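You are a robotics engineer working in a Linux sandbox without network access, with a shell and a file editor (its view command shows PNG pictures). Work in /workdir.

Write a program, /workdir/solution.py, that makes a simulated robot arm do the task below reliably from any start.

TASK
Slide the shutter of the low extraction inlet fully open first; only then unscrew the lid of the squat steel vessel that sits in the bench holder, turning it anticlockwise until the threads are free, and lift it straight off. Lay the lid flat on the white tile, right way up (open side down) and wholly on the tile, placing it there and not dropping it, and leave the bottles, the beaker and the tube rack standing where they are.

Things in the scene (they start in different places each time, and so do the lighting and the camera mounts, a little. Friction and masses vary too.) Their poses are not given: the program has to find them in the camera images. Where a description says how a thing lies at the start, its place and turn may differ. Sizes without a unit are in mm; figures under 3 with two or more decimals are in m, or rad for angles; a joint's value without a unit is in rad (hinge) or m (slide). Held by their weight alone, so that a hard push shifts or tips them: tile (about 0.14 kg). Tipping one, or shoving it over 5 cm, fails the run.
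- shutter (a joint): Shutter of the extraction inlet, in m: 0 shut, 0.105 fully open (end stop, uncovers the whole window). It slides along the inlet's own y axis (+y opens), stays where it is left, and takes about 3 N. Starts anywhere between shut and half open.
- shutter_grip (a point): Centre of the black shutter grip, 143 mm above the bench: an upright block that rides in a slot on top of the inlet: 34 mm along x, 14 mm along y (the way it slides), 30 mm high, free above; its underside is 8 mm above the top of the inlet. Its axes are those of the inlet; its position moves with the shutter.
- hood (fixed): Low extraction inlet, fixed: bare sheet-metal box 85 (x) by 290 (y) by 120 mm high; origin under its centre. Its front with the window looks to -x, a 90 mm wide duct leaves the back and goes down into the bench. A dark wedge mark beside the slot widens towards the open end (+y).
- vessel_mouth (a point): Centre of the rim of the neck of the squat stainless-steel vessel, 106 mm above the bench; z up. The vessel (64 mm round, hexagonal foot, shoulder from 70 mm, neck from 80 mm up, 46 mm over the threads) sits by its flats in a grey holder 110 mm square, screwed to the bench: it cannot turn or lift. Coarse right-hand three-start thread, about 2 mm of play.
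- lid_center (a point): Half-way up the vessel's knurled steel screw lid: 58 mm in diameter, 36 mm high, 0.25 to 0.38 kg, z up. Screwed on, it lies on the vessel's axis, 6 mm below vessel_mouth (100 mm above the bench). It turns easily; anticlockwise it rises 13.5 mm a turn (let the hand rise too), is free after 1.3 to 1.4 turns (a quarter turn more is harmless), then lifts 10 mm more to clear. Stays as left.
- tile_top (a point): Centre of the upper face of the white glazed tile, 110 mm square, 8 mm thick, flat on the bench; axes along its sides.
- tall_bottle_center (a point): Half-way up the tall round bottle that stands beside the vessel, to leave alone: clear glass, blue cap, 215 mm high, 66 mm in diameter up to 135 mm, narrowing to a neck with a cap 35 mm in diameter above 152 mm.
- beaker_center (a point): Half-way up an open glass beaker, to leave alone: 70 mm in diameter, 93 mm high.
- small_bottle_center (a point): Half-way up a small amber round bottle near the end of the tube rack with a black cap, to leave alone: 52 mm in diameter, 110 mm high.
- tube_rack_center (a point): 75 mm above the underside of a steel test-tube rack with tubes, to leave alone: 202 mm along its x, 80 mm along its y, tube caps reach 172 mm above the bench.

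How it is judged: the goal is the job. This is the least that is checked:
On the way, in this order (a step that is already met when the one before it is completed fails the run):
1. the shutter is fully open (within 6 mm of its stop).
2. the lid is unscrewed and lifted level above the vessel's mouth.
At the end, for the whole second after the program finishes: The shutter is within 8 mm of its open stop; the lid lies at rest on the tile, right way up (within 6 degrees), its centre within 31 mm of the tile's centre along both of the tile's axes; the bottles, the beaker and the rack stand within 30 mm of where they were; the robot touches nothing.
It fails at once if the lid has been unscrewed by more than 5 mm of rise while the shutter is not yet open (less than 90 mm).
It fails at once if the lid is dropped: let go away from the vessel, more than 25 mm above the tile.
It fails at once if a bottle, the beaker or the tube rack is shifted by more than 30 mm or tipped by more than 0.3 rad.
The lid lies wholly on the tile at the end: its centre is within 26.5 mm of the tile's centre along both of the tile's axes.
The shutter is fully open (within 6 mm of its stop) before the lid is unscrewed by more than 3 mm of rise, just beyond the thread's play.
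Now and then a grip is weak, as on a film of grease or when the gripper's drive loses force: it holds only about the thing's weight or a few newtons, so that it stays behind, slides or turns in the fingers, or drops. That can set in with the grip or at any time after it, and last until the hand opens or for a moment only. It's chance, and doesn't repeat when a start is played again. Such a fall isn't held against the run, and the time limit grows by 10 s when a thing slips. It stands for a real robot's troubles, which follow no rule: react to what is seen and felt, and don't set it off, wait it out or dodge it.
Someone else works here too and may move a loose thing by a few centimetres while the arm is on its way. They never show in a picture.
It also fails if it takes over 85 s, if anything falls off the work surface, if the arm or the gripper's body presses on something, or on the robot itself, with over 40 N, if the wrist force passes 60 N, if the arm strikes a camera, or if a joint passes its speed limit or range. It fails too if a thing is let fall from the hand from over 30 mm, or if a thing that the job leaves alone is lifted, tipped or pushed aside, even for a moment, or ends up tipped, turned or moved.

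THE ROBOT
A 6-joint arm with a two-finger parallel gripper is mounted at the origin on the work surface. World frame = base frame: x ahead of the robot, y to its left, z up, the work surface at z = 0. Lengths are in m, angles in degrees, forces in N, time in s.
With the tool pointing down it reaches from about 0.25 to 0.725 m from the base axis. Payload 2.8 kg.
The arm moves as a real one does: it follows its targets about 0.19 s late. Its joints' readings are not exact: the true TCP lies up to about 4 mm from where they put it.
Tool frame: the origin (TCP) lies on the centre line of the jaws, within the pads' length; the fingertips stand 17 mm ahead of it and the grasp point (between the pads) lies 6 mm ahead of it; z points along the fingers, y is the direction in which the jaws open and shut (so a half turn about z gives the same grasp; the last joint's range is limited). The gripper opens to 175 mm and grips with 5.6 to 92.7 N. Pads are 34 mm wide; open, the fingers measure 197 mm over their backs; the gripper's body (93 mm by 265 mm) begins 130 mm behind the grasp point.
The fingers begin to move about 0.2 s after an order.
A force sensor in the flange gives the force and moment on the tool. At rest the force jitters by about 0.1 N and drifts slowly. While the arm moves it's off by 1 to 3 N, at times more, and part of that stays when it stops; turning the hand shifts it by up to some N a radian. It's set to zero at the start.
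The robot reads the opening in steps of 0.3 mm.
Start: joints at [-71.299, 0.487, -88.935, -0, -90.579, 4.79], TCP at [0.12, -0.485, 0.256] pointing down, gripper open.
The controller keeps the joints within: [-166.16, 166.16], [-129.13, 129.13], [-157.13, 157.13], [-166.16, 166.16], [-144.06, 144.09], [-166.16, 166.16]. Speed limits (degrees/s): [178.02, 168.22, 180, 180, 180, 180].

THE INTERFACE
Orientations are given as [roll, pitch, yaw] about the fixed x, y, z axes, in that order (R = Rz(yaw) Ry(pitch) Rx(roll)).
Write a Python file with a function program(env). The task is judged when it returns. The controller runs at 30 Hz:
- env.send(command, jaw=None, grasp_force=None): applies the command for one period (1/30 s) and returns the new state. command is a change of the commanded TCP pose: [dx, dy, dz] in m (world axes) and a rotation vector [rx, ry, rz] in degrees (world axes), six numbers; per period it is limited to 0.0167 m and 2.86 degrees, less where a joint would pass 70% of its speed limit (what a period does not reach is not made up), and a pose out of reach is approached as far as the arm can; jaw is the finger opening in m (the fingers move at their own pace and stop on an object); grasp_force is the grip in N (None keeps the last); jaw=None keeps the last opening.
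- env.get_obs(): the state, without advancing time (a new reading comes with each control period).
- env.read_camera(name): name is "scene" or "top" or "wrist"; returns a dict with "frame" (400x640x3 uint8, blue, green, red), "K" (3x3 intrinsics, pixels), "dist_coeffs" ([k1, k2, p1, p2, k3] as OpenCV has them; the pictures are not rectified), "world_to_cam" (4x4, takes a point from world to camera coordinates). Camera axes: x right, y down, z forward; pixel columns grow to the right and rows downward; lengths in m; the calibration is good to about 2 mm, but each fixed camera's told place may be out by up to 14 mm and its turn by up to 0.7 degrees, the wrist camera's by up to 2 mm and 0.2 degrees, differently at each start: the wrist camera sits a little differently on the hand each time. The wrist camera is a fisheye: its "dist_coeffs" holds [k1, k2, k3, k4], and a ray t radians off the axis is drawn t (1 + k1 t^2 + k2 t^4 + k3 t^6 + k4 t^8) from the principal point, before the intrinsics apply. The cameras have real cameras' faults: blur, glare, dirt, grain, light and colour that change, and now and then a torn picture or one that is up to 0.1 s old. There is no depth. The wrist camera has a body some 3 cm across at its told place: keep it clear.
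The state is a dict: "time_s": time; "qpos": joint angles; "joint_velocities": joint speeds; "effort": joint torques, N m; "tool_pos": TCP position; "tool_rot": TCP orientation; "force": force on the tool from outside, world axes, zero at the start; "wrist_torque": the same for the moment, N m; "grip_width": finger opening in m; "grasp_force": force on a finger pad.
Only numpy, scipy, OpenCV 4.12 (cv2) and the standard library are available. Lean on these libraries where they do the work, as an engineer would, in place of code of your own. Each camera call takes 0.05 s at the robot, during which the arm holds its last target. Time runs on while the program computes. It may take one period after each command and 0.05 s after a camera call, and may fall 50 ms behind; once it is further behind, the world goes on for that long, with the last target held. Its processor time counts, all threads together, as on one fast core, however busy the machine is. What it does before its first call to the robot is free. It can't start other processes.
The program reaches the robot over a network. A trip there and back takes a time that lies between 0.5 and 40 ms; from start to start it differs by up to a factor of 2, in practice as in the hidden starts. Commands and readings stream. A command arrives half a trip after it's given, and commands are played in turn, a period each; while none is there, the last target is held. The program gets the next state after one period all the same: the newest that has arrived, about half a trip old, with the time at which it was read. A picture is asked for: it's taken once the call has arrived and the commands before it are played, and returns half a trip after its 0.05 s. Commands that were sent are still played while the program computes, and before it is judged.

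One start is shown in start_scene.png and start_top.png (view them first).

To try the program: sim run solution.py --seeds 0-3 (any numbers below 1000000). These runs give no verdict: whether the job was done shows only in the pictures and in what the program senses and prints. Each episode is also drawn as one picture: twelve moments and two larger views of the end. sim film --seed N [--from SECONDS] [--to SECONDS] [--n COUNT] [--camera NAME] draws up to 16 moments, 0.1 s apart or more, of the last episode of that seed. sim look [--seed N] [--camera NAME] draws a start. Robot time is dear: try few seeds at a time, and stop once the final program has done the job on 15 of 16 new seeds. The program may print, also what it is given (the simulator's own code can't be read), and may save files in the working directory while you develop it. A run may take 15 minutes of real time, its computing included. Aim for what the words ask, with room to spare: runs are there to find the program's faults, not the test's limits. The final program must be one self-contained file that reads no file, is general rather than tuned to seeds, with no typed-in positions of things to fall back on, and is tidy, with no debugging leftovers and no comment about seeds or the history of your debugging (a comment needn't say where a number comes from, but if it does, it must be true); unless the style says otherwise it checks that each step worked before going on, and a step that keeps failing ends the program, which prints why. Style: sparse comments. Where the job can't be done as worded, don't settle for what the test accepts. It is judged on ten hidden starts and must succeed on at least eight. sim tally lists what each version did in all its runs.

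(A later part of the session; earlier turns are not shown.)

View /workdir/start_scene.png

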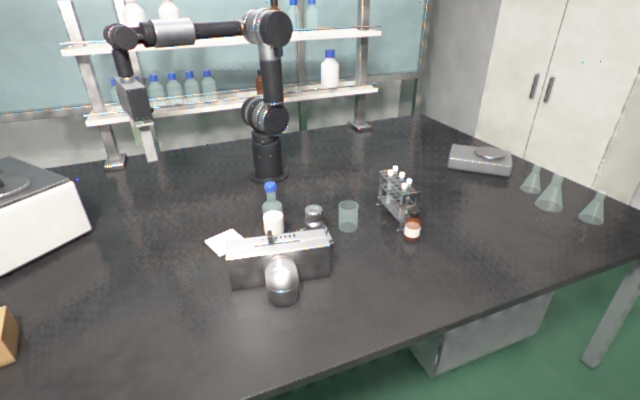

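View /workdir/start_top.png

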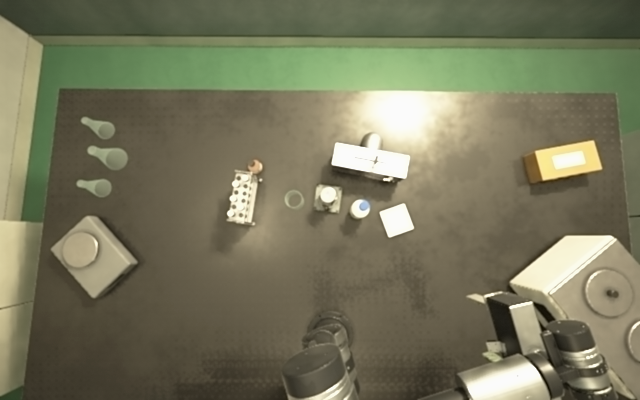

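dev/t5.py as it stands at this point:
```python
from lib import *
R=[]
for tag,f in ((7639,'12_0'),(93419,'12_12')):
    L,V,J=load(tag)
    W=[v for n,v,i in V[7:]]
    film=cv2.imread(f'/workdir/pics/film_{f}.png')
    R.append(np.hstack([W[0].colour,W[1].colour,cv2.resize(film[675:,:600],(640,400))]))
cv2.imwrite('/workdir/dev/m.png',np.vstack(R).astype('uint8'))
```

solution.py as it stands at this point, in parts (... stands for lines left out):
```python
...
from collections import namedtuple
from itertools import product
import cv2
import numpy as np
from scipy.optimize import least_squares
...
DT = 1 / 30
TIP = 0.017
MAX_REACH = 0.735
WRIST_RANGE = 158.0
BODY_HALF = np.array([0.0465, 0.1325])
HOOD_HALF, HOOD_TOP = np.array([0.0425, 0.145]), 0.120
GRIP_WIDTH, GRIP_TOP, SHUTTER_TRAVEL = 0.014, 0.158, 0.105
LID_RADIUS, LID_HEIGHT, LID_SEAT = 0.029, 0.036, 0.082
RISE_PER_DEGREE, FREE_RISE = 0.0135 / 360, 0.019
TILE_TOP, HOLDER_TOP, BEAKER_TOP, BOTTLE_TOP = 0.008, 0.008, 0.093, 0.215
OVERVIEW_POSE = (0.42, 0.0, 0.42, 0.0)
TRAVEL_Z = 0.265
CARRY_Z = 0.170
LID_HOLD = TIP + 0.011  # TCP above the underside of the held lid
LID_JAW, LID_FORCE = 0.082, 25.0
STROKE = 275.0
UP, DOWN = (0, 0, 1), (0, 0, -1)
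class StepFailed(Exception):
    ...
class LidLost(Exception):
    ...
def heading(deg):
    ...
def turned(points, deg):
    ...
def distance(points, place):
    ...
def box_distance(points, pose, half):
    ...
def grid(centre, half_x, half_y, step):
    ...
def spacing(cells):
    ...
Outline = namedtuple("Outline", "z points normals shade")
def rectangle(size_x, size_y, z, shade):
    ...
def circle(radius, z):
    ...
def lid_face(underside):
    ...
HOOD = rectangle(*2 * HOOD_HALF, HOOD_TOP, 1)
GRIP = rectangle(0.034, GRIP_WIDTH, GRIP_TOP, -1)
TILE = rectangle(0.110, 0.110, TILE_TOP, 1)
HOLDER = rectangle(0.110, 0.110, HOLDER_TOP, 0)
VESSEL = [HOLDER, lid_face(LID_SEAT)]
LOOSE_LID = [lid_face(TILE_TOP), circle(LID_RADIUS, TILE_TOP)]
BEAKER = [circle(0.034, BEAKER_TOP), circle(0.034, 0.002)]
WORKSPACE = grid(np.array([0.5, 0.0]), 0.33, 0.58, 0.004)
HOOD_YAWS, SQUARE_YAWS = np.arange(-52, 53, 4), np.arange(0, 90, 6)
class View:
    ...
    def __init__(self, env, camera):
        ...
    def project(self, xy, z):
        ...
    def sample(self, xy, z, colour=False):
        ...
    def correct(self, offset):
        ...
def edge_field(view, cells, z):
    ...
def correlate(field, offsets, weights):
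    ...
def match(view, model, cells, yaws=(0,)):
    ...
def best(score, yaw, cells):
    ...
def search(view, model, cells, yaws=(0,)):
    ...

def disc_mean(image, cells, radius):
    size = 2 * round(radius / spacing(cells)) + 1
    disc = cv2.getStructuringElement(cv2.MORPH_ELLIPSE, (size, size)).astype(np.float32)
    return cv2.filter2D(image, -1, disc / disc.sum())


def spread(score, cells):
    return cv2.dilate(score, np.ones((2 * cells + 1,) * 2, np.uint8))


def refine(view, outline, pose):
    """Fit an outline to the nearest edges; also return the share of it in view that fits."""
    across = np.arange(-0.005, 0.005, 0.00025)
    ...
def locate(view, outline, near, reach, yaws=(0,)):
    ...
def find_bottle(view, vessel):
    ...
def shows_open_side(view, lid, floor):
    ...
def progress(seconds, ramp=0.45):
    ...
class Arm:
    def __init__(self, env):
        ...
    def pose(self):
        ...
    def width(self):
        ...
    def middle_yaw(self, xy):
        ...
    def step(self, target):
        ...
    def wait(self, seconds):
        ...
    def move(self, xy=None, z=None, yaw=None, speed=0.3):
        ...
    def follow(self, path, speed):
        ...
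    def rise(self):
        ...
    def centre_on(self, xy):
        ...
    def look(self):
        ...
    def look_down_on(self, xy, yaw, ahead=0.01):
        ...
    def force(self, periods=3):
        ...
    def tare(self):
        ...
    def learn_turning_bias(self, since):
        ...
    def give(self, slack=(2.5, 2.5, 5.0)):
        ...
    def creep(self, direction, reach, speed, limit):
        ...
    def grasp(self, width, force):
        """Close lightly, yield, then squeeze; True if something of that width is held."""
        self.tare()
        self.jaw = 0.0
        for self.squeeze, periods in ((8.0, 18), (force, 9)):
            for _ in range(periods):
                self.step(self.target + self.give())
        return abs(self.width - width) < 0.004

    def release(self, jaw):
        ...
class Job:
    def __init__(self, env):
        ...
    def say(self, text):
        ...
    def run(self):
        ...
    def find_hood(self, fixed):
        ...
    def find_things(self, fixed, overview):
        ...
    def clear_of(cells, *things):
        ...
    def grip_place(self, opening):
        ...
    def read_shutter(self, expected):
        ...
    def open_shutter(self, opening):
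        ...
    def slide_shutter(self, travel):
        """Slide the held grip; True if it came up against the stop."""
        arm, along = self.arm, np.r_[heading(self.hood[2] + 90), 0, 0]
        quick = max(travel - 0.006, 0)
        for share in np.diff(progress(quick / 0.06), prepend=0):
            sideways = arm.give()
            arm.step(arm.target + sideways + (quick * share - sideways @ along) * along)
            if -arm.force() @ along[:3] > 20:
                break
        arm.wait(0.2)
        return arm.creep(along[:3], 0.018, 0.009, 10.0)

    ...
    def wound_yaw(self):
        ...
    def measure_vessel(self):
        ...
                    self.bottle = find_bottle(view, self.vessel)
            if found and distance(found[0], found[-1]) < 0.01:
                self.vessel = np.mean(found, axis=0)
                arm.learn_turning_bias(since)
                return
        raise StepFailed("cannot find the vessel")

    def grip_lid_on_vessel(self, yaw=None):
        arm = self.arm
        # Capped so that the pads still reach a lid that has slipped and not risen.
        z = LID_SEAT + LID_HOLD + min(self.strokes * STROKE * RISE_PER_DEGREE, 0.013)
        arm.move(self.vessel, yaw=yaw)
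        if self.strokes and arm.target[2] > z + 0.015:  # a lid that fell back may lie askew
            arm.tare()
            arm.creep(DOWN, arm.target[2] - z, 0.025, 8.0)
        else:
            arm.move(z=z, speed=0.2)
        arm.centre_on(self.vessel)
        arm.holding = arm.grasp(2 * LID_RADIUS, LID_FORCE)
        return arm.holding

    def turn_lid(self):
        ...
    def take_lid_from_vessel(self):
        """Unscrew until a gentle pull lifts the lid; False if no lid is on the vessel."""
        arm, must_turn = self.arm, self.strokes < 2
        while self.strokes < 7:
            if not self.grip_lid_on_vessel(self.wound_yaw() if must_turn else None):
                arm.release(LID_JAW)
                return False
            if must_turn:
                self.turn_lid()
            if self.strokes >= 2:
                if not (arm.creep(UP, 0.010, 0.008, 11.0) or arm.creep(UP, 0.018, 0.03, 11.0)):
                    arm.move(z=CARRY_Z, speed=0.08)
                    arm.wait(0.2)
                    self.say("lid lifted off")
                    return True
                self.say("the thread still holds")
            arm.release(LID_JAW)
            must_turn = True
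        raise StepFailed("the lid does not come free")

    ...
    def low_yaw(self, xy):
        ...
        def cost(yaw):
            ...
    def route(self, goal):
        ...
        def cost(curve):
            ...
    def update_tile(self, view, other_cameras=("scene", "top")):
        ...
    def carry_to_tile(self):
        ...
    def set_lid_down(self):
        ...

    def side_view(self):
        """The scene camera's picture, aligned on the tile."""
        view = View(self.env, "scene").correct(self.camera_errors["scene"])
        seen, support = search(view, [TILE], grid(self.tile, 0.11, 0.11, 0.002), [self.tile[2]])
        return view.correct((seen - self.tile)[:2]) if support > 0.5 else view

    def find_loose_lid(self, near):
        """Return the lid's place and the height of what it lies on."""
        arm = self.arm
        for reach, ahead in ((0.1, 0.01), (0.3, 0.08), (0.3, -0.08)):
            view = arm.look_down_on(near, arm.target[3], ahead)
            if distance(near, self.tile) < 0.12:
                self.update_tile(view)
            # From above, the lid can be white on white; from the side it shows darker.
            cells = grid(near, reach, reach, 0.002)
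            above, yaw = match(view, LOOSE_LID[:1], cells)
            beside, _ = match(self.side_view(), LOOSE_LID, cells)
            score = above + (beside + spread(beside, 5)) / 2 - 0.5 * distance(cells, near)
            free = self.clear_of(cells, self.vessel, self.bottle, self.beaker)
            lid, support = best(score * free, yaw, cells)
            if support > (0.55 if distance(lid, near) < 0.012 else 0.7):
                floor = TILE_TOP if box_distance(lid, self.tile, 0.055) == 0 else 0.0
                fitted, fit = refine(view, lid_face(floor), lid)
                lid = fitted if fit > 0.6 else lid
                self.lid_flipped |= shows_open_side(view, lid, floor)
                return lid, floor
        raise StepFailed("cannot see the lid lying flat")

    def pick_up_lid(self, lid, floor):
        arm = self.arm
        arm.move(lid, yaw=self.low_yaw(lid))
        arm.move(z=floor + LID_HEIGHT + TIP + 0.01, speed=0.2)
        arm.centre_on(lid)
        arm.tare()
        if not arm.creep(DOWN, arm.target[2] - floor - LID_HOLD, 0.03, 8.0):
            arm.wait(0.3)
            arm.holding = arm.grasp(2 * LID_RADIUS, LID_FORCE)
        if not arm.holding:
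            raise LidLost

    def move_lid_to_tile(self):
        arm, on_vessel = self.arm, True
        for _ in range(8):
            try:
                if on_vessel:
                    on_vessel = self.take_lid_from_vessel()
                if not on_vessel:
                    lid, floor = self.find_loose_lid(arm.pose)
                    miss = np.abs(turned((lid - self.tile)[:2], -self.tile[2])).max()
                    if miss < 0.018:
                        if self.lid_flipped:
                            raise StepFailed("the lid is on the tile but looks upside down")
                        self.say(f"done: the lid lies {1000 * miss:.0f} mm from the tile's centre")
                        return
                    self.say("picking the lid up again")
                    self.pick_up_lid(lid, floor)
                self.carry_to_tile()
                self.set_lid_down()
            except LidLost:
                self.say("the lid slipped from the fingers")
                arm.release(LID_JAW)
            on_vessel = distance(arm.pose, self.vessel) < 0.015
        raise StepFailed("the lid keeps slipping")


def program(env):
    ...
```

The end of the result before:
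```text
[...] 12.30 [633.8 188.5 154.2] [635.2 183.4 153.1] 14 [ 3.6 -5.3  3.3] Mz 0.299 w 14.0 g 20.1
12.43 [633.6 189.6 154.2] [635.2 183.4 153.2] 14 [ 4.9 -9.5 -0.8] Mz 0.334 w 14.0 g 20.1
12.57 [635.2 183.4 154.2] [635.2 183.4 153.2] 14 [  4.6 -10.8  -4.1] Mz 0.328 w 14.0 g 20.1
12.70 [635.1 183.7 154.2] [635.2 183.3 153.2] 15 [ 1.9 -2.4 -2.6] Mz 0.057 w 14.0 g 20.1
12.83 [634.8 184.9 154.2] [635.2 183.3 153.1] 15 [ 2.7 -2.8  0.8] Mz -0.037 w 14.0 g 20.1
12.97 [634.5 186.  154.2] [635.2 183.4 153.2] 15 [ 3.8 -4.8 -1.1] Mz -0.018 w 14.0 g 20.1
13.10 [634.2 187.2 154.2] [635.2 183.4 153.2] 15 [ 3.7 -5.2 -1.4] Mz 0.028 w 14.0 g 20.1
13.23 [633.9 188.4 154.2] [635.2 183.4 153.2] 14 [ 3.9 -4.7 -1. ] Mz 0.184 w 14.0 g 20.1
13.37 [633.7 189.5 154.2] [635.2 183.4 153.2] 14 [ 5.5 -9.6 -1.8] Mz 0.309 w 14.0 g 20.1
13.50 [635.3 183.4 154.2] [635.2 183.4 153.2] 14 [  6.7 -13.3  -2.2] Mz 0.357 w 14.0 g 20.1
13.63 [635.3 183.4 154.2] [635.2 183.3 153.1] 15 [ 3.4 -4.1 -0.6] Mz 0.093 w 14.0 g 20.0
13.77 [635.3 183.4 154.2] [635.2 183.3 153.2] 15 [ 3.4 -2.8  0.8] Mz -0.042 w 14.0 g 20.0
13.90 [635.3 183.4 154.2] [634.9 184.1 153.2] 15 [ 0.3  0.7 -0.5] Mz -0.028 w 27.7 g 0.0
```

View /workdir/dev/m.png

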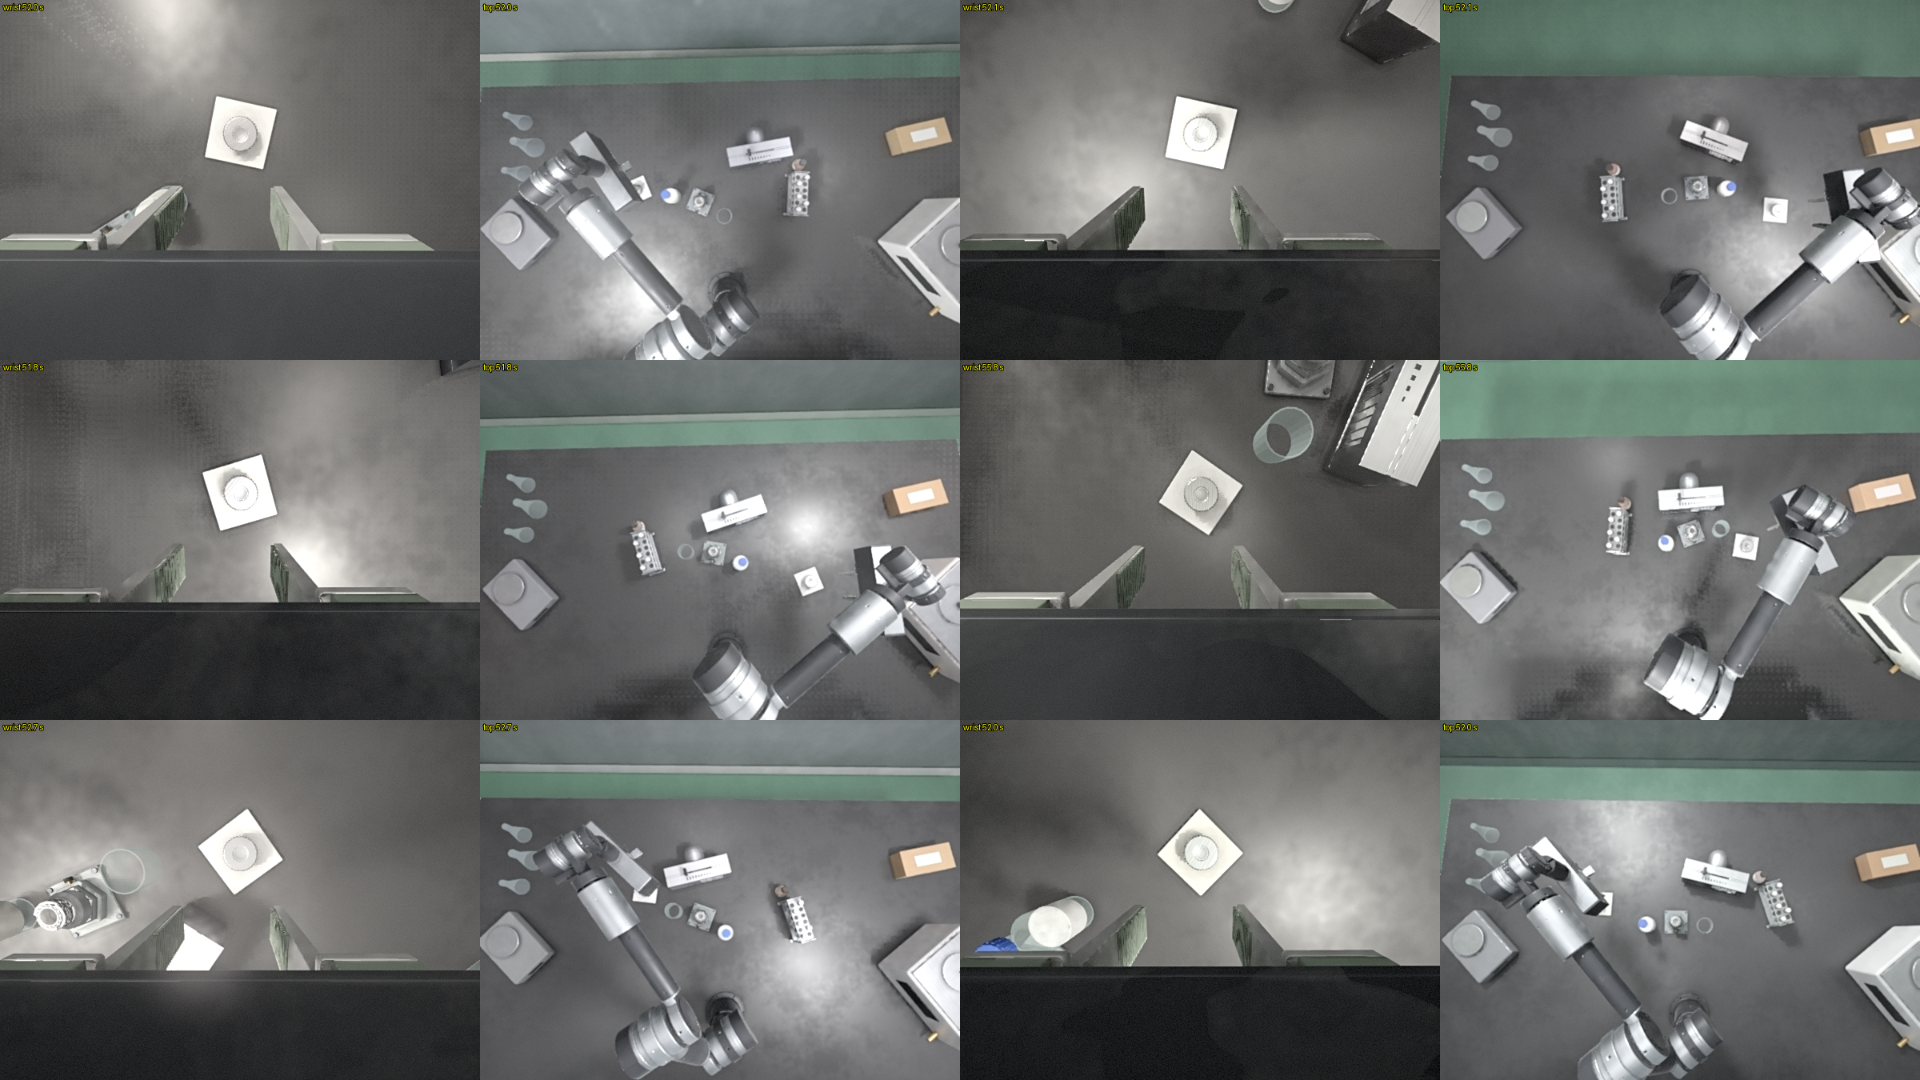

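```bash
cd /workdir; python3 - <<'E'
s=open('solution.py').read()
def rep(a,b):
    global s
    assert s.count(a)==1,a
    s=s.replace(a,b)
a=s.index("    def creep"); b=s.index("    def grasp")
s=s[:a]+'''    def advance(self, direction, length):
        """One period's move along direction, yielding across it."""
        along, give = np.r_[direction, 0], self.give()
        self.step(self.target + give + (length - give @ along) * along)

    def creep(self, direction, reach, speed, limit):
        """Advance until a force over limit opposes (True) or reach is covered (False)."""
        along, doubts = np.r_[direction, 0], 0
        end = self.target @ along + reach
        while self.target @ along < end:
            self.advance(direction, speed * DT)
            if -self.force(2) @ direction > limit:
                self.advance(direction, (self.pose - self.target) @ along)
                self.wait(0.07)  # the arm lags, so a real contact still presses
                if -self.force() @ direction > 0.7 * limit or doubts == 2:
                    return True
                doubts += 1
        return False

'''+s[b:]
rep("""        for self.squeeze, periods in ((8.0, 18), (force, 9)):
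""","""        for squeeze, periods in ((8.0, 18), (force, 9)):
            self.squeeze = squeeze
""")
rep("np.r_[heading(self.hood[2] + 90), 0, 0]","np.r_[heading(self.hood[2] + 90), 0]")
rep("""            sideways = arm.give()
            arm.step(arm.target + sideways + (quick * share - sideways @ along) * along)
            if -arm.force() @ along[:3] > 20:""","""            arm.advance(along, quick * share)
            if -arm.force() @ along > 20:""")
rep("arm.creep(along[:3], 0.018,","arm.creep(along, 0.02,")
rep("""        arm.holding = arm.grasp(2 * LID_RADIUS, LID_FORCE)
        return arm.holding""","""        arm.holding = arm.grasp(2 * LID_RADIUS, LID_FORCE)
        if not arm.holding:
            arm.release(LID_JAW)
        return arm.holding""")
rep("""            if not self.grip_lid_on_vessel(self.wound_yaw() if must_turn else None):
                arm.release(LID_JAW)
""","""            yaw = self.wound_yaw() if must_turn else None
            if not any(self.grip_lid_on_vessel(yaw) for _ in range(2)):
                self.say("no lid felt on the vessel")
""")
rep("def grip_lid_on_vessel(self, yaw=None)","def grip_lid_on_vessel(self, yaw)")
rep("""def spread(score, cells):
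    return cv2.dilate(score, np.ones((2 * cells + 1,) * 2, np.uint8))""","""def spread(score, steps):
    return cv2.dilate(score, np.ones((2 * steps + 1,) * 2, np.uint8))""")
open('solution.py','w').write(s)
E
sim run solution.py --seeds 200-205
```

```text
seed 200: ran (51.85 s, 1.22 s of it while the program computed)
  peaks (forces smoothed over 0.04 s; joint_speed as a share of its limit): {'wrist_N': 11.48, 'joint_speed': 0.47}
  printed:
      5.5 s  shutter at 2 mm, sliding it
     15.0 s  shutter open at 105.0 mm, stop felt: True
     23.4 s  unscrewing, stroke 1
     33.6 s  unscrewing, stroke 2
     40.5 s  lid lifted off
     47.9 s  lid set down
     50.2 s  done: the lid lies 3 mm from the tile's centre
seed 201: ran (52.29 s, 1.27 s of it while the program computed)
  peaks (forces smoothed over 0.04 s; joint_speed as a share of its limit): {'wrist_N': 15.2, 'joint_speed': 0.47}
  printed:
      5.6 s  shutter at 8 mm, sliding it
     15.2 s  shutter open at 105.0 mm, stop felt: True
     23.8 s  unscrewing, stroke 1
     34.0 s  unscrewing, stroke 2
     40.9 s  lid lifted off
     48.3 s  lid set down
     50.6 s  done: the lid lies 0 mm from the tile's centre
seed 202: ran (52.2 s, 1.26 s of it while the program computed)
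  peaks (forces smoothed over 0.04 s; joint_speed as a share of its limit): {'wrist_N': 14.19, 'joint_speed': 0.47}
  printed:
      5.7 s  shutter at 25 mm, sliding it
     14.7 s  shutter open at 104.3 mm, stop felt: True
     23.3 s  unscrewing, stroke 1
     33.5 s  unscrewing, stroke 2
     40.3 s  lid lifted off
     48.2 s  lid set down
     50.5 s  done: the lid lies 1 mm from the tile's centre
seed 203: ran (50.78 s, 1.26 s of it while the program computed)
  peaks (forces smoothed over 0.04 s; joint_speed as a share of its limit): {'wrist_N': 15.96, 'joint_speed': 0.47}; upsets: ['tile was moved 23 mm at 41.1 s']
  printed:
      5.6 s  shutter at 36 mm, sliding it
     14.7 s  shutter open at 105.7 mm, stop felt: True
     23.1 s  unscrewing, stroke 1
     33.2 s  unscrewing, stroke 2
     40.1 s  lid lifted off
     46.8 s  lid set down
     49.1 s  done: the lid lies 1 mm from the tile's centre
seed 204: ran (52.04 s, 1.18 s of it while the program computed)
  peaks (forces smoothed over 0.04 s; joint_speed as a share of its limit): {'wrist_N': 12.58, 'joint_speed': 0.47}
  printed:
      5.5 s  shutter at 5 mm, sliding it
     14.9 s  shutter open at 104.3 mm, stop felt: True
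     23.2 s  unscrewing, stroke 1
     33.4 s  unscrewing, stroke 2
     40.3 s  lid lifted off
     48.1 s  lid set down
     50.4 s  done: the lid lies 1 mm from the tile's centre
seed 205: ran (51.55 s, 1.2 s of it while the program computed)
  peaks (forces smoothed over 0.04 s; joint_speed as a share of its limit): {'wrist_N': 16.62, 'joint_speed': 0.47}; upsets: ['tile was moved 21 mm at 41.7 s']
  printed:
      5.6 s  shutter at 22 mm, sliding it
     14.6 s  shutter open at 105.0 mm, stop felt: True
     23.0 s  unscrewing, stroke 1
     33.2 s  unscrewing, stroke 2
     40.0 s  lid lifted off
     47.6 s  lid set down
     49.9 s  done: the lid lies 7 mm from the tile's centre
seed 200 drawn, picture: /workdir/pics/film_25_200.png
seed 201 drawn, picture: /workdir/pics/film_25_201.png
seed 202 drawn, picture: /workdir/pics/film_25_202.png
seed 203 drawn, picture: /workdir/pics/film_25_203.png
seed 204 drawn, picture: /workdir/pics/film_25_204.png
seed 205 drawn, picture: /workdir/pics/film_25_205.png
6 run
```

```bash
cd /workdir; sim run solution.py --seeds 206-210; cat > dev/ends.py <<'E'
import cv2,numpy as np,glob,sys
I=[]
for s in range(int(sys.argv[1]),int(sys.argv[2])+1):
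    f=cv2.imread(glob.glob(f'/workdir/pics/film_*_{s}.png')[0])[675:]
    im=np.hstack([cv2.resize(f[85:265,220:400],(280,280)),f[70:350,720:1080]]);cv2.putText(im,str(s),(4,18),0,.6,(0,255,255),2);I.append(im)
I+=[I[0]*0]*(-len(I)%3)
cv2.imwrite('/workdir/dev/m.png',np.vstack([np.hstack(I[i:i+3]) for i in range(0,len(I),3)]))
E
python3 dev/ends.py 200 210
```

View /workdir/dev/m.png

```text
seed 206: ran (51.3 s, 1.17 s of it while the program computed)
  peaks (forces smoothed over 0.04 s; joint_speed as a share of its limit): {'wrist_N': 14.31, 'joint_speed': 0.47}; upsets: ['tile was moved 22 mm at 41.6 s']
  printed:
      5.7 s  shutter at 44 mm, sliding it
     14.4 s  shutter open at 105.0 mm, stop felt: True
     23.3 s  unscrewing, stroke 1
     33.5 s  unscrewing, stroke 2
     40.3 s  lid lifted off
     47.3 s  lid set down
     49.6 s  done: the lid lies 2 mm from the tile's centre
seed 207: ran (55.16 s, 1.23 s of it while the program computed)
  peaks (forces smoothed over 0.04 s; joint_speed as a share of its limit): {'wrist_N': 12.21, 'joint_speed': 0.47}; upsets: ['tile was moved 16 mm at 11.0 s']
  printed:
      5.6 s  shutter at 29 mm, sliding it
     14.4 s  shutter open at 104.3 mm, stop felt: True
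     23.4 s  unscrewing, stroke 1
     33.6 s  unscrewing, stroke 2
     40.5 s  lid lifted off
     47.9 s  lid set down
     53.4 s  done: the lid lies 2 mm from the tile's centre
seed 208: ran (50.95 s, 1.04 s of it while the program computed)
  peaks (forces smoothed over 0.04 s; joint_speed as a share of its limit): {'wrist_N': 23.53, 'joint_speed': 0.47}
  printed:
      5.3 s  shutter at 2 mm, sliding it
     14.8 s  shutter open at 105.7 mm, stop felt: True
     23.0 s  unscrewing, stroke 1
     33.1 s  unscrewing, stroke 2
     40.0 s  lid lifted off
     47.0 s  lid set down
     49.3 s  done: the lid lies 1 mm from the tile's centre
seed 209: ran (51.18 s, 1.28 s of it while the program computed)
  peaks (forces smoothed over 0.04 s; joint_speed as a share of its limit): {'wrist_N': 12.69, 'joint_speed': 0.47}
  printed:
      5.9 s  shutter at 2 mm, sliding it
     15.1 s  shutter open at 105.0 mm, stop felt: True
     23.5 s  unscrewing, stroke 1
     33.6 s  unscrewing, stroke 2
     40.5 s  lid lifted off
     47.2 s  lid set down
     49.5 s  done: the lid lies 1 mm from the tile's centre
seed 210: ran (51.09 s, 1.0 s of it while the program computed)
  peaks (forces smoothed over 0.04 s; joint_speed as a share of its limit): {'wrist_N': 16.72, 'joint_speed': 0.46}; upsets: ['tile was moved 23 mm at 41.2 s']
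  printed:
      5.6 s  shutter at 46 mm, sliding it
     14.3 s  shutter open at 104.3 mm, stop felt: True
     22.9 s  unscrewing, stroke 1
     33.0 s  unscrewing, stroke 2
     39.9 s  lid lifted off
     47.1 s  lid set down
     49.4 s  done: the lid lies 16 mm from the tile's centre
seed 206 drawn, picture: /workdir/pics/film_30_206.png
seed 207 drawn, picture: /workdir/pics/film_30_207.png
seed 208 drawn, picture: /workdir/pics/film_30_208.png
seed 209 drawn, picture: /workdir/pics/film_30_209.png
seed 210 drawn, picture: /workdir/pics/film_30_210.png
5 run
```

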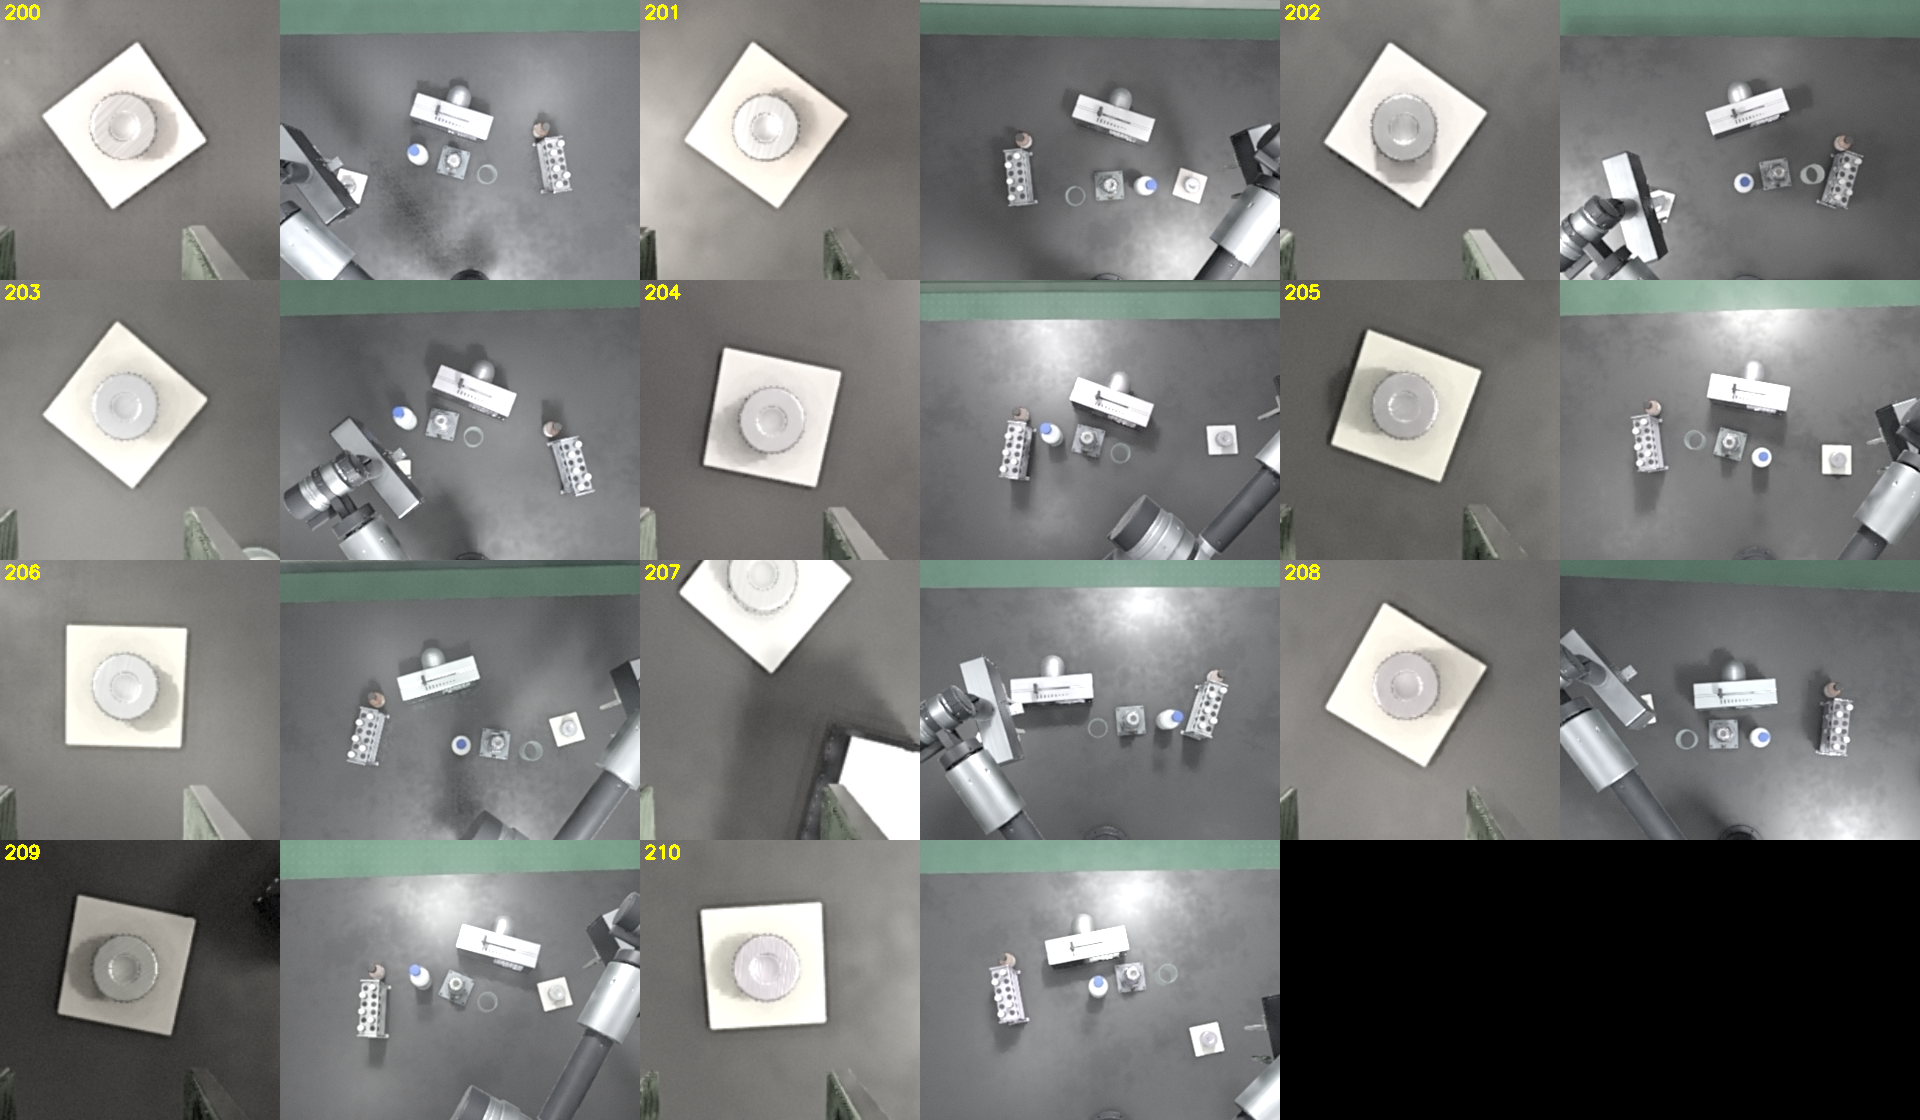

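```bash
cd /workdir; python3 - <<'E'
s=open('solution.py').read()
def rep(a,b):
    global s
    assert s.count(a)==1,a
    s=s.replace(a,b)
rep('''    def find_loose_lid(self, near):
        """Return the lid's place and the height of what it lies on."""''','''    def find_loose_lid(self, near, placed):
        """Return the lid's place and the height of what it lies on.

        A placed lid is sought only where the hand left it, a fallen one all around.
        """''')
rep("""            lid, support = best(score * free, yaw, cells)
            if support > (0.55 if distance(lid, near) < 0.012 else 0.7):""","""            if placed:
                free = distance(cells, near) < 0.007
            lid, support = best(score * free, yaw, cells)
            if support > (0.5 if distance(lid, near) < 0.012 else 0.7):""")
rep("arm, on_vessel = self.arm, True","arm, on_vessel, placed = self.arm, True, False")
rep("self.find_loose_lid(arm.pose)","self.find_loose_lid(arm.pose, placed)")
rep("""                self.set_lid_down()
            except LidLost:
""","""                self.set_lid_down()
                placed = True
            except LidLost:
                placed = False
""")
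open('solution.py','w').write(s)
E
sim run solution.py --seeds 210,300-304
```

```text
seed 210: ran (51.29 s, 1.13 s of it while the program computed)
  peaks (forces smoothed over 0.04 s; joint_speed as a share of its limit): {'wrist_N': 16.83, 'joint_speed': 0.46}; upsets: ['tile was moved 23 mm at 41.4 s']
  printed:
      5.7 s  shutter at 45 mm, sliding it
     14.5 s  shutter open at 104.3 mm, stop felt: True
     23.1 s  unscrewing, stroke 1
     33.2 s  unscrewing, stroke 2
     40.1 s  lid lifted off
     47.3 s  lid set down
     49.6 s  done: the lid lies 3 mm from the tile's centre
seed 300: ran (56.7 s, 1.12 s of it while the program computed)
  peaks (forces smoothed over 0.04 s; joint_speed as a share of its limit): {'wrist_N': 13.19, 'joint_speed': 0.47}; upsets: ['tile was moved 15 mm at 45.2 s']
  printed:
      5.4 s  shutter at 45 mm, sliding it
     14.4 s  shutter open at 105.0 mm, stop felt: True
     22.7 s  unscrewing, stroke 1
     32.9 s  unscrewing, stroke 2
     39.8 s  lid lifted off
     47.0 s  the tile has moved
     52.7 s  lid set down
     55.0 s  done: the lid lies 2 mm from the tile's centre
seed 301: ran (50.63 s, 1.04 s of it while the program computed)
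  peaks (forces smoothed over 0.04 s; joint_speed as a share of its limit): {'wrist_N': 12.68, 'joint_speed': 0.47}; upsets: ['tile was moved 23 mm at 40.5 s']
  printed:
      5.5 s  shutter at 49 mm, sliding it
     14.2 s  shutter open at 105.0 mm, stop felt: True
     22.5 s  unscrewing, stroke 1
     32.7 s  unscrewing, stroke 2
     39.5 s  lid lifted off
     46.7 s  lid set down
     49.0 s  done: the lid lies 1 mm from the tile's centre
seed 302: ran (52.06 s, 1.25 s of it while the program computed)
  peaks (forces smoothed over 0.04 s; joint_speed as a share of its limit): {'wrist_N': 13.66, 'joint_speed': 0.47}; upsets: ['tile was moved 35 mm at 11.3 s']
  printed:
      5.7 s  shutter at 15 mm, sliding it
     15.0 s  shutter open at 105.0 mm, stop felt: True
     23.4 s  unscrewing, stroke 1
     33.6 s  unscrewing, stroke 2
     40.5 s  lid lifted off
     48.1 s  lid set down
     50.4 s  done: the lid lies 1 mm from the tile's centre
seed 303: ran (51.02 s, 1.07 s of it while the program computed)
  peaks (forces smoothed over 0.04 s; joint_speed as a share of its limit): {'wrist_N': 11.75, 'joint_speed': 0.47}
  printed:
      5.6 s  shutter at 46 mm, sliding it
     14.4 s  shutter open at 104.3 mm, stop felt: True
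     22.9 s  unscrewing, stroke 1
     33.0 s  unscrewing, stroke 2
     39.9 s  lid lifted off
     47.0 s  lid set down
     49.3 s  done: the lid lies 4 mm from the tile's centre
seed 304: ran (51.01 s, 1.23 s of it while the program computed)
  peaks (forces smoothed over 0.04 s; joint_speed as a share of its limit): {'wrist_N': 12.1, 'joint_speed': 0.47}
  printed:
      5.5 s  shutter at 17 mm, sliding it
     14.7 s  shutter open at 105.0 mm, stop felt: True
     23.2 s  unscrewing, stroke 1
     33.3 s  unscrewing, stroke 2
     40.2 s  lid lifted off
     47.0 s  lid set down
     49.3 s  done: the lid lies 3 mm from the tile's centre
seed 210 drawn, picture: /workdir/pics/film_36_210.png
seed 300 drawn, picture: /workdir/pics/film_36_300.png
seed 301 drawn, picture: /workdir/pics/film_36_301.png
seed 302 drawn, picture: /workdir/pics/film_36_302.png
seed 303 drawn, picture: /workdir/pics/film_36_303.png
seed 304 drawn, picture: /workdir/pics/film_36_304.png
6 run
```

```bash
cd /workdir; sim run solution.py --seeds 305-310 | grep -v drawn
```

```text
seed 305: ran (52.36 s, 1.11 s of it while the program computed)
  peaks (forces smoothed over 0.04 s; joint_speed as a share of its limit): {'wrist_N': 13.65, 'joint_speed': 0.47}; upsets: ['tile was moved 32 mm at 42.1 s']
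  printed:
      5.6 s  shutter at 14 mm, sliding it
     15.0 s  shutter open at 105.0 mm, stop felt: True
     23.6 s  unscrewing, stroke 1
     33.8 s  unscrewing, stroke 2
     40.7 s  lid lifted off
     48.4 s  lid set down
     50.7 s  done: the lid lies 1 mm from the tile's centre
seed 306: ran (51.89 s, 1.14 s of it while the program computed)
  peaks (forces smoothed over 0.04 s; joint_speed as a share of its limit): {'wrist_N': 12.39, 'joint_speed': 0.47}; upsets: ['tile was moved 31 mm at 41.6 s']
  printed:
      5.6 s  shutter at 20 mm, sliding it
     14.8 s  shutter open at 105.0 mm, stop felt: True
     23.2 s  unscrewing, stroke 1
     33.4 s  unscrewing, stroke 2
     40.2 s  lid lifted off
     47.9 s  lid set down
     50.2 s  done: the lid lies 3 mm from the tile's centre
seed 307: ran (51.88 s, 1.17 s of it while the program computed)
  peaks (forces smoothed over 0.04 s; joint_speed as a share of its limit): {'wrist_N': 14.77, 'joint_speed': 0.47}
  printed:
      5.7 s  shutter at 22 mm, sliding it
     15.1 s  shutter open at 105.0 mm, stop felt: True
     23.5 s  unscrewing, stroke 1
     33.7 s  unscrewing, stroke 2
     40.5 s  lid lifted off
     47.9 s  lid set down
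     50.2 s  done: the lid lies 2 mm from the tile's centre
seed 308: ran (50.41 s, 1.12 s of it while the program computed)
  peaks (forces smoothed over 0.04 s; joint_speed as a share of its limit): {'wrist_N': 11.44, 'joint_speed': 0.47}; upsets: ['tile was moved 21 mm at 40.2 s']
  printed:
      5.4 s  shutter at 45 mm, sliding it
     13.9 s  shutter open at 104.3 mm, stop felt: True
     22.2 s  unscrewing, stroke 1
     32.4 s  unscrewing, stroke 2
     39.3 s  lid lifted off
     46.4 s  lid set down
     48.7 s  done: the lid lies 3 mm from the tile's centre
seed 309: ran (51.13 s, 1.09 s of it while the program computed)
  peaks (forces smoothed over 0.04 s; joint_speed as a share of its limit): {'wrist_N': 12.32, 'joint_speed': 0.47}
  printed:
      5.5 s  shutter at 46 mm, sliding it
     14.2 s  shutter open at 104.3 mm, stop felt: True
     22.4 s  unscrewing, stroke 1
     32.6 s  unscrewing, stroke 2
     39.5 s  lid lifted off
     47.2 s  lid set down
     49.5 s  done: the lid lies 2 mm from the tile's centre
seed 310: ran (51.14 s, 1.24 s of it while the program computed)
  peaks (forces smoothed over 0.04 s; joint_speed as a share of its limit): {'wrist_N': 20.09, 'joint_speed': 0.47}
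  printed:
      5.7 s  shutter at 29 mm, sliding it
     14.9 s  shutter open at 105.0 mm, stop felt: True
     23.4 s  unscrewing, stroke 1
     33.6 s  unscrewing, stroke 2
     40.4 s  lid lifted off
     47.2 s  lid set down
     49.5 s  done: the lid lies 2 mm from the tile's centre
6 run
```

```bash
cd /workdir; sim run solution.py --seeds 311-315 | grep -v drawn; python3 dev/ends.py 300 315; sim tally; grep -n "print\|open(\|seed" solution.py; python3 -m pyflakes solution.py 2>&1 | head -3
```

View /workdir/dev/m.png

```text
seed 311: ran (51.01 s, 1.09 s of it while the program computed)
  peaks (forces smoothed over 0.04 s; joint_speed as a share of its limit): {'wrist_N': 16.19, 'joint_speed': 0.47}
  printed:
      5.6 s  shutter at 15 mm, sliding it
     14.7 s  shutter open at 105.0 mm, stop felt: True
     23.1 s  unscrewing, stroke 1
     33.3 s  unscrewing, stroke 2
     40.2 s  lid lifted off
     47.0 s  lid set down
     49.3 s  done: the lid lies 3 mm from the tile's centre
seed 312: ran (51.74 s, 1.15 s of it while the program computed)
  peaks (forces smoothed over 0.04 s; joint_speed as a share of its limit): {'wrist_N': 12.52, 'joint_speed': 0.47}; upsets: ['tile was moved 31 mm at 42.7 s']
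  printed:
      5.6 s  shutter at 24 mm, sliding it
     14.9 s  shutter open at 105.0 mm, stop felt: True
     23.7 s  unscrewing, stroke 1
     33.9 s  unscrewing, stroke 2
     40.7 s  lid lifted off
     47.8 s  lid set down
     50.1 s  done: the lid lies 1 mm from the tile's centre
seed 313: ran (51.68 s, 1.12 s of it while the program computed)
  peaks (forces smoothed over 0.04 s; joint_speed as a share of its limit): {'wrist_N': 11.12, 'joint_speed': 0.47}; upsets: ['tile was moved 16 mm at 10.1 s']
  printed:
      5.7 s  shutter at 28 mm, sliding it
     14.6 s  shutter open at 105.0 mm, stop felt: True
     23.1 s  unscrewing, stroke 1
     33.3 s  unscrewing, stroke 2
     40.1 s  lid lifted off
     47.7 s  lid set down
     50.0 s  done: the lid lies 2 mm from the tile's centre
seed 314: ran (50.7 s, 1.17 s of it while the program computed)
  peaks (forces smoothed over 0.04 s; joint_speed as a share of its limit): {'wrist_N': 16.31, 'joint_speed': 0.47}; upsets: ['tile was moved 18 mm at 40.8 s']
  printed:
      5.6 s  shutter at 36 mm, sliding it
     14.4 s  shutter open at 105.0 mm, stop felt: True
     22.7 s  unscrewing, stroke 1
     32.9 s  unscrewing, stroke 2
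     39.8 s  lid lifted off
     46.7 s  lid set down
     49.0 s  done: the lid lies 2 mm from the tile's centre
seed 315: ran (50.63 s, 1.23 s of it while the program computed)
  peaks (forces smoothed over 0.04 s; joint_speed as a share of its limit): {'wrist_N': 17.35, 'joint_speed': 0.47}
  printed:
      5.6 s  shutter at 42 mm, sliding it
     14.5 s  shutter open at 105.7 mm, stop felt: True
     22.9 s  unscrewing, stroke 1
     33.0 s  unscrewing, stroke 2
     39.9 s  lid lifted off
     46.7 s  lid set down
     49.0 s  done: the lid lies 1 mm from the tile's centre
5 run
version 1, dev/s0.py: 1 runs, on seeds 0; peak wrist force 2 N, highest fall 0 mm, largest shift of a thing to be left alone 0 mm
version 2, dev/s1.py: 4 runs, on seeds 9,11,18,37; peak wrist force 2 N, highest fall 0 mm, largest shift of a thing to be left alone 0 mm
version 3, dev/logged.py: 1 runs, on seeds 0; peak wrist force 19 N, highest fall 0 mm, largest shift of a thing to be left alone 0 mm
version 4, dev/logged.py: 4 runs, on seeds 1,8,34,37; peak wrist force 14 N, highest fall 0 mm, largest shift of a thing to be left alone 0 mm
version 5, dev/logged.py: 2 runs, on seeds 0,12; peak wrist force 15 N, highest fall 129 mm, largest shift of a thing to be left alone 0 mm
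version 6, dev/logged.py: 1 runs, on seeds 2; peak wrist force 22 N, highest fall 14 mm, largest shift of a thing to be left alone 0 mm
version 7, dev/logged.py: 6 runs, on seeds 100-105; peak wrist force 20 N, highest fall 0 mm, largest shift of a thing to be left alone 0 mm
version 8, solution.py: 11 runs, on seeds 200-210; peak wrist force 24 N, highest fall 0 mm, largest shift of a thing to be left alone 0 mm
version 9, solution.py as it stands: 17 runs, on seeds 210,300-315; peak wrist force 20 N, highest fall 0 mm, largest shift of a thing to be left alone 0 mm
397:        print(f"{self.arm.state['time_s']:5.1f} s  {text}")
```

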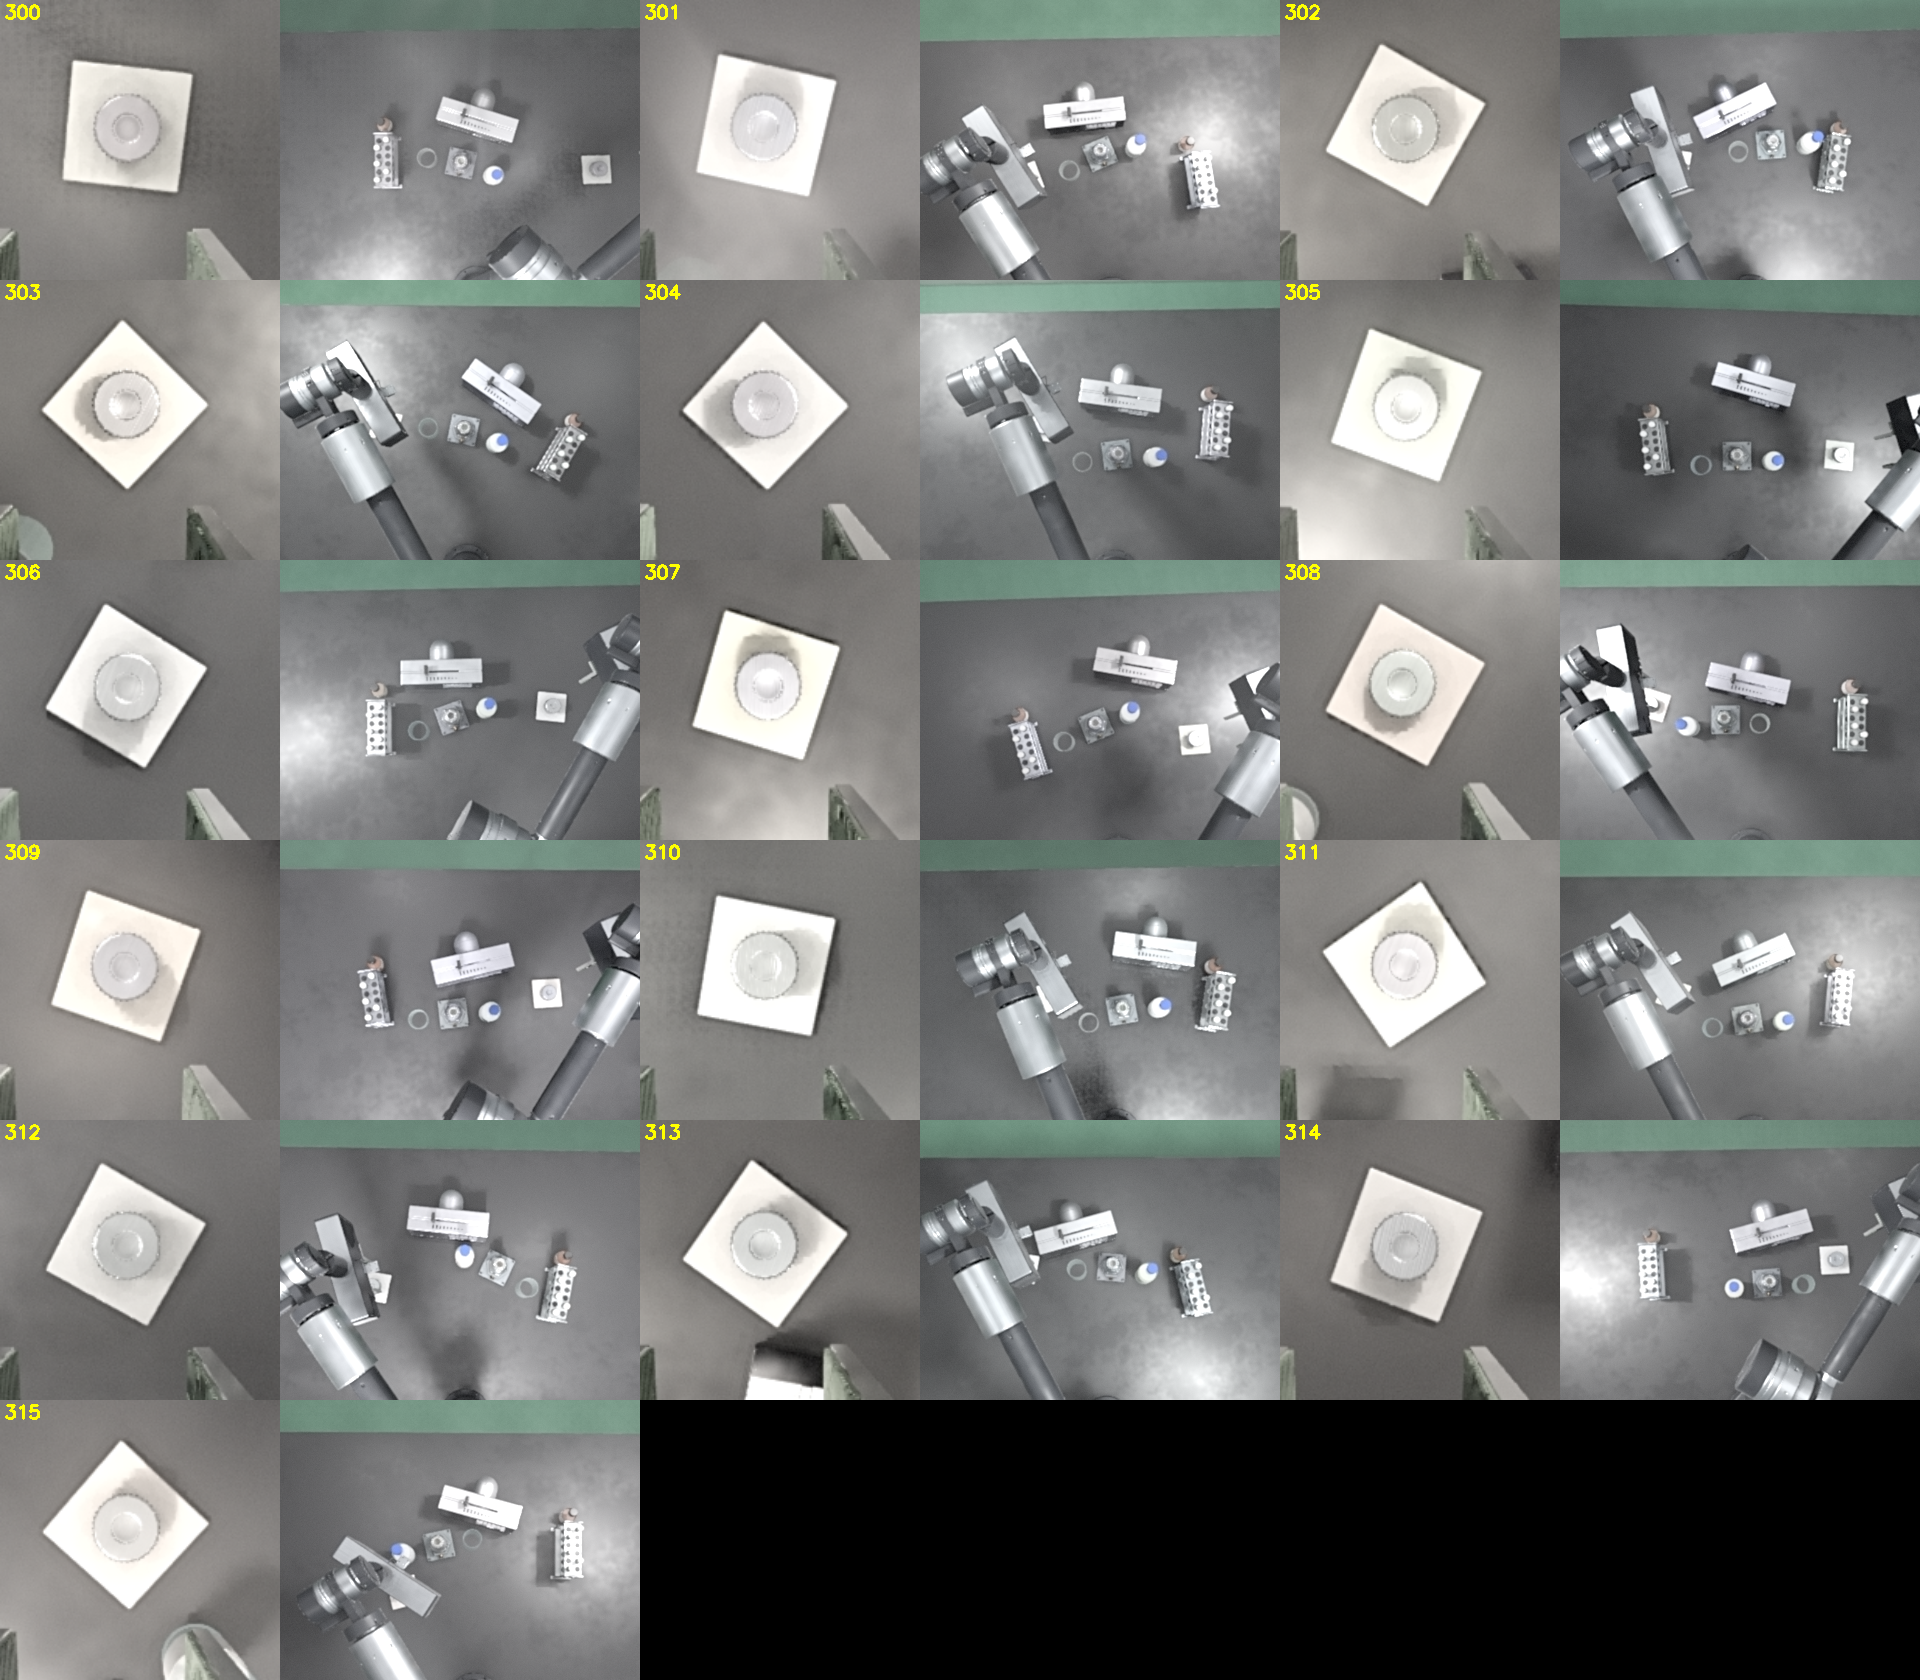

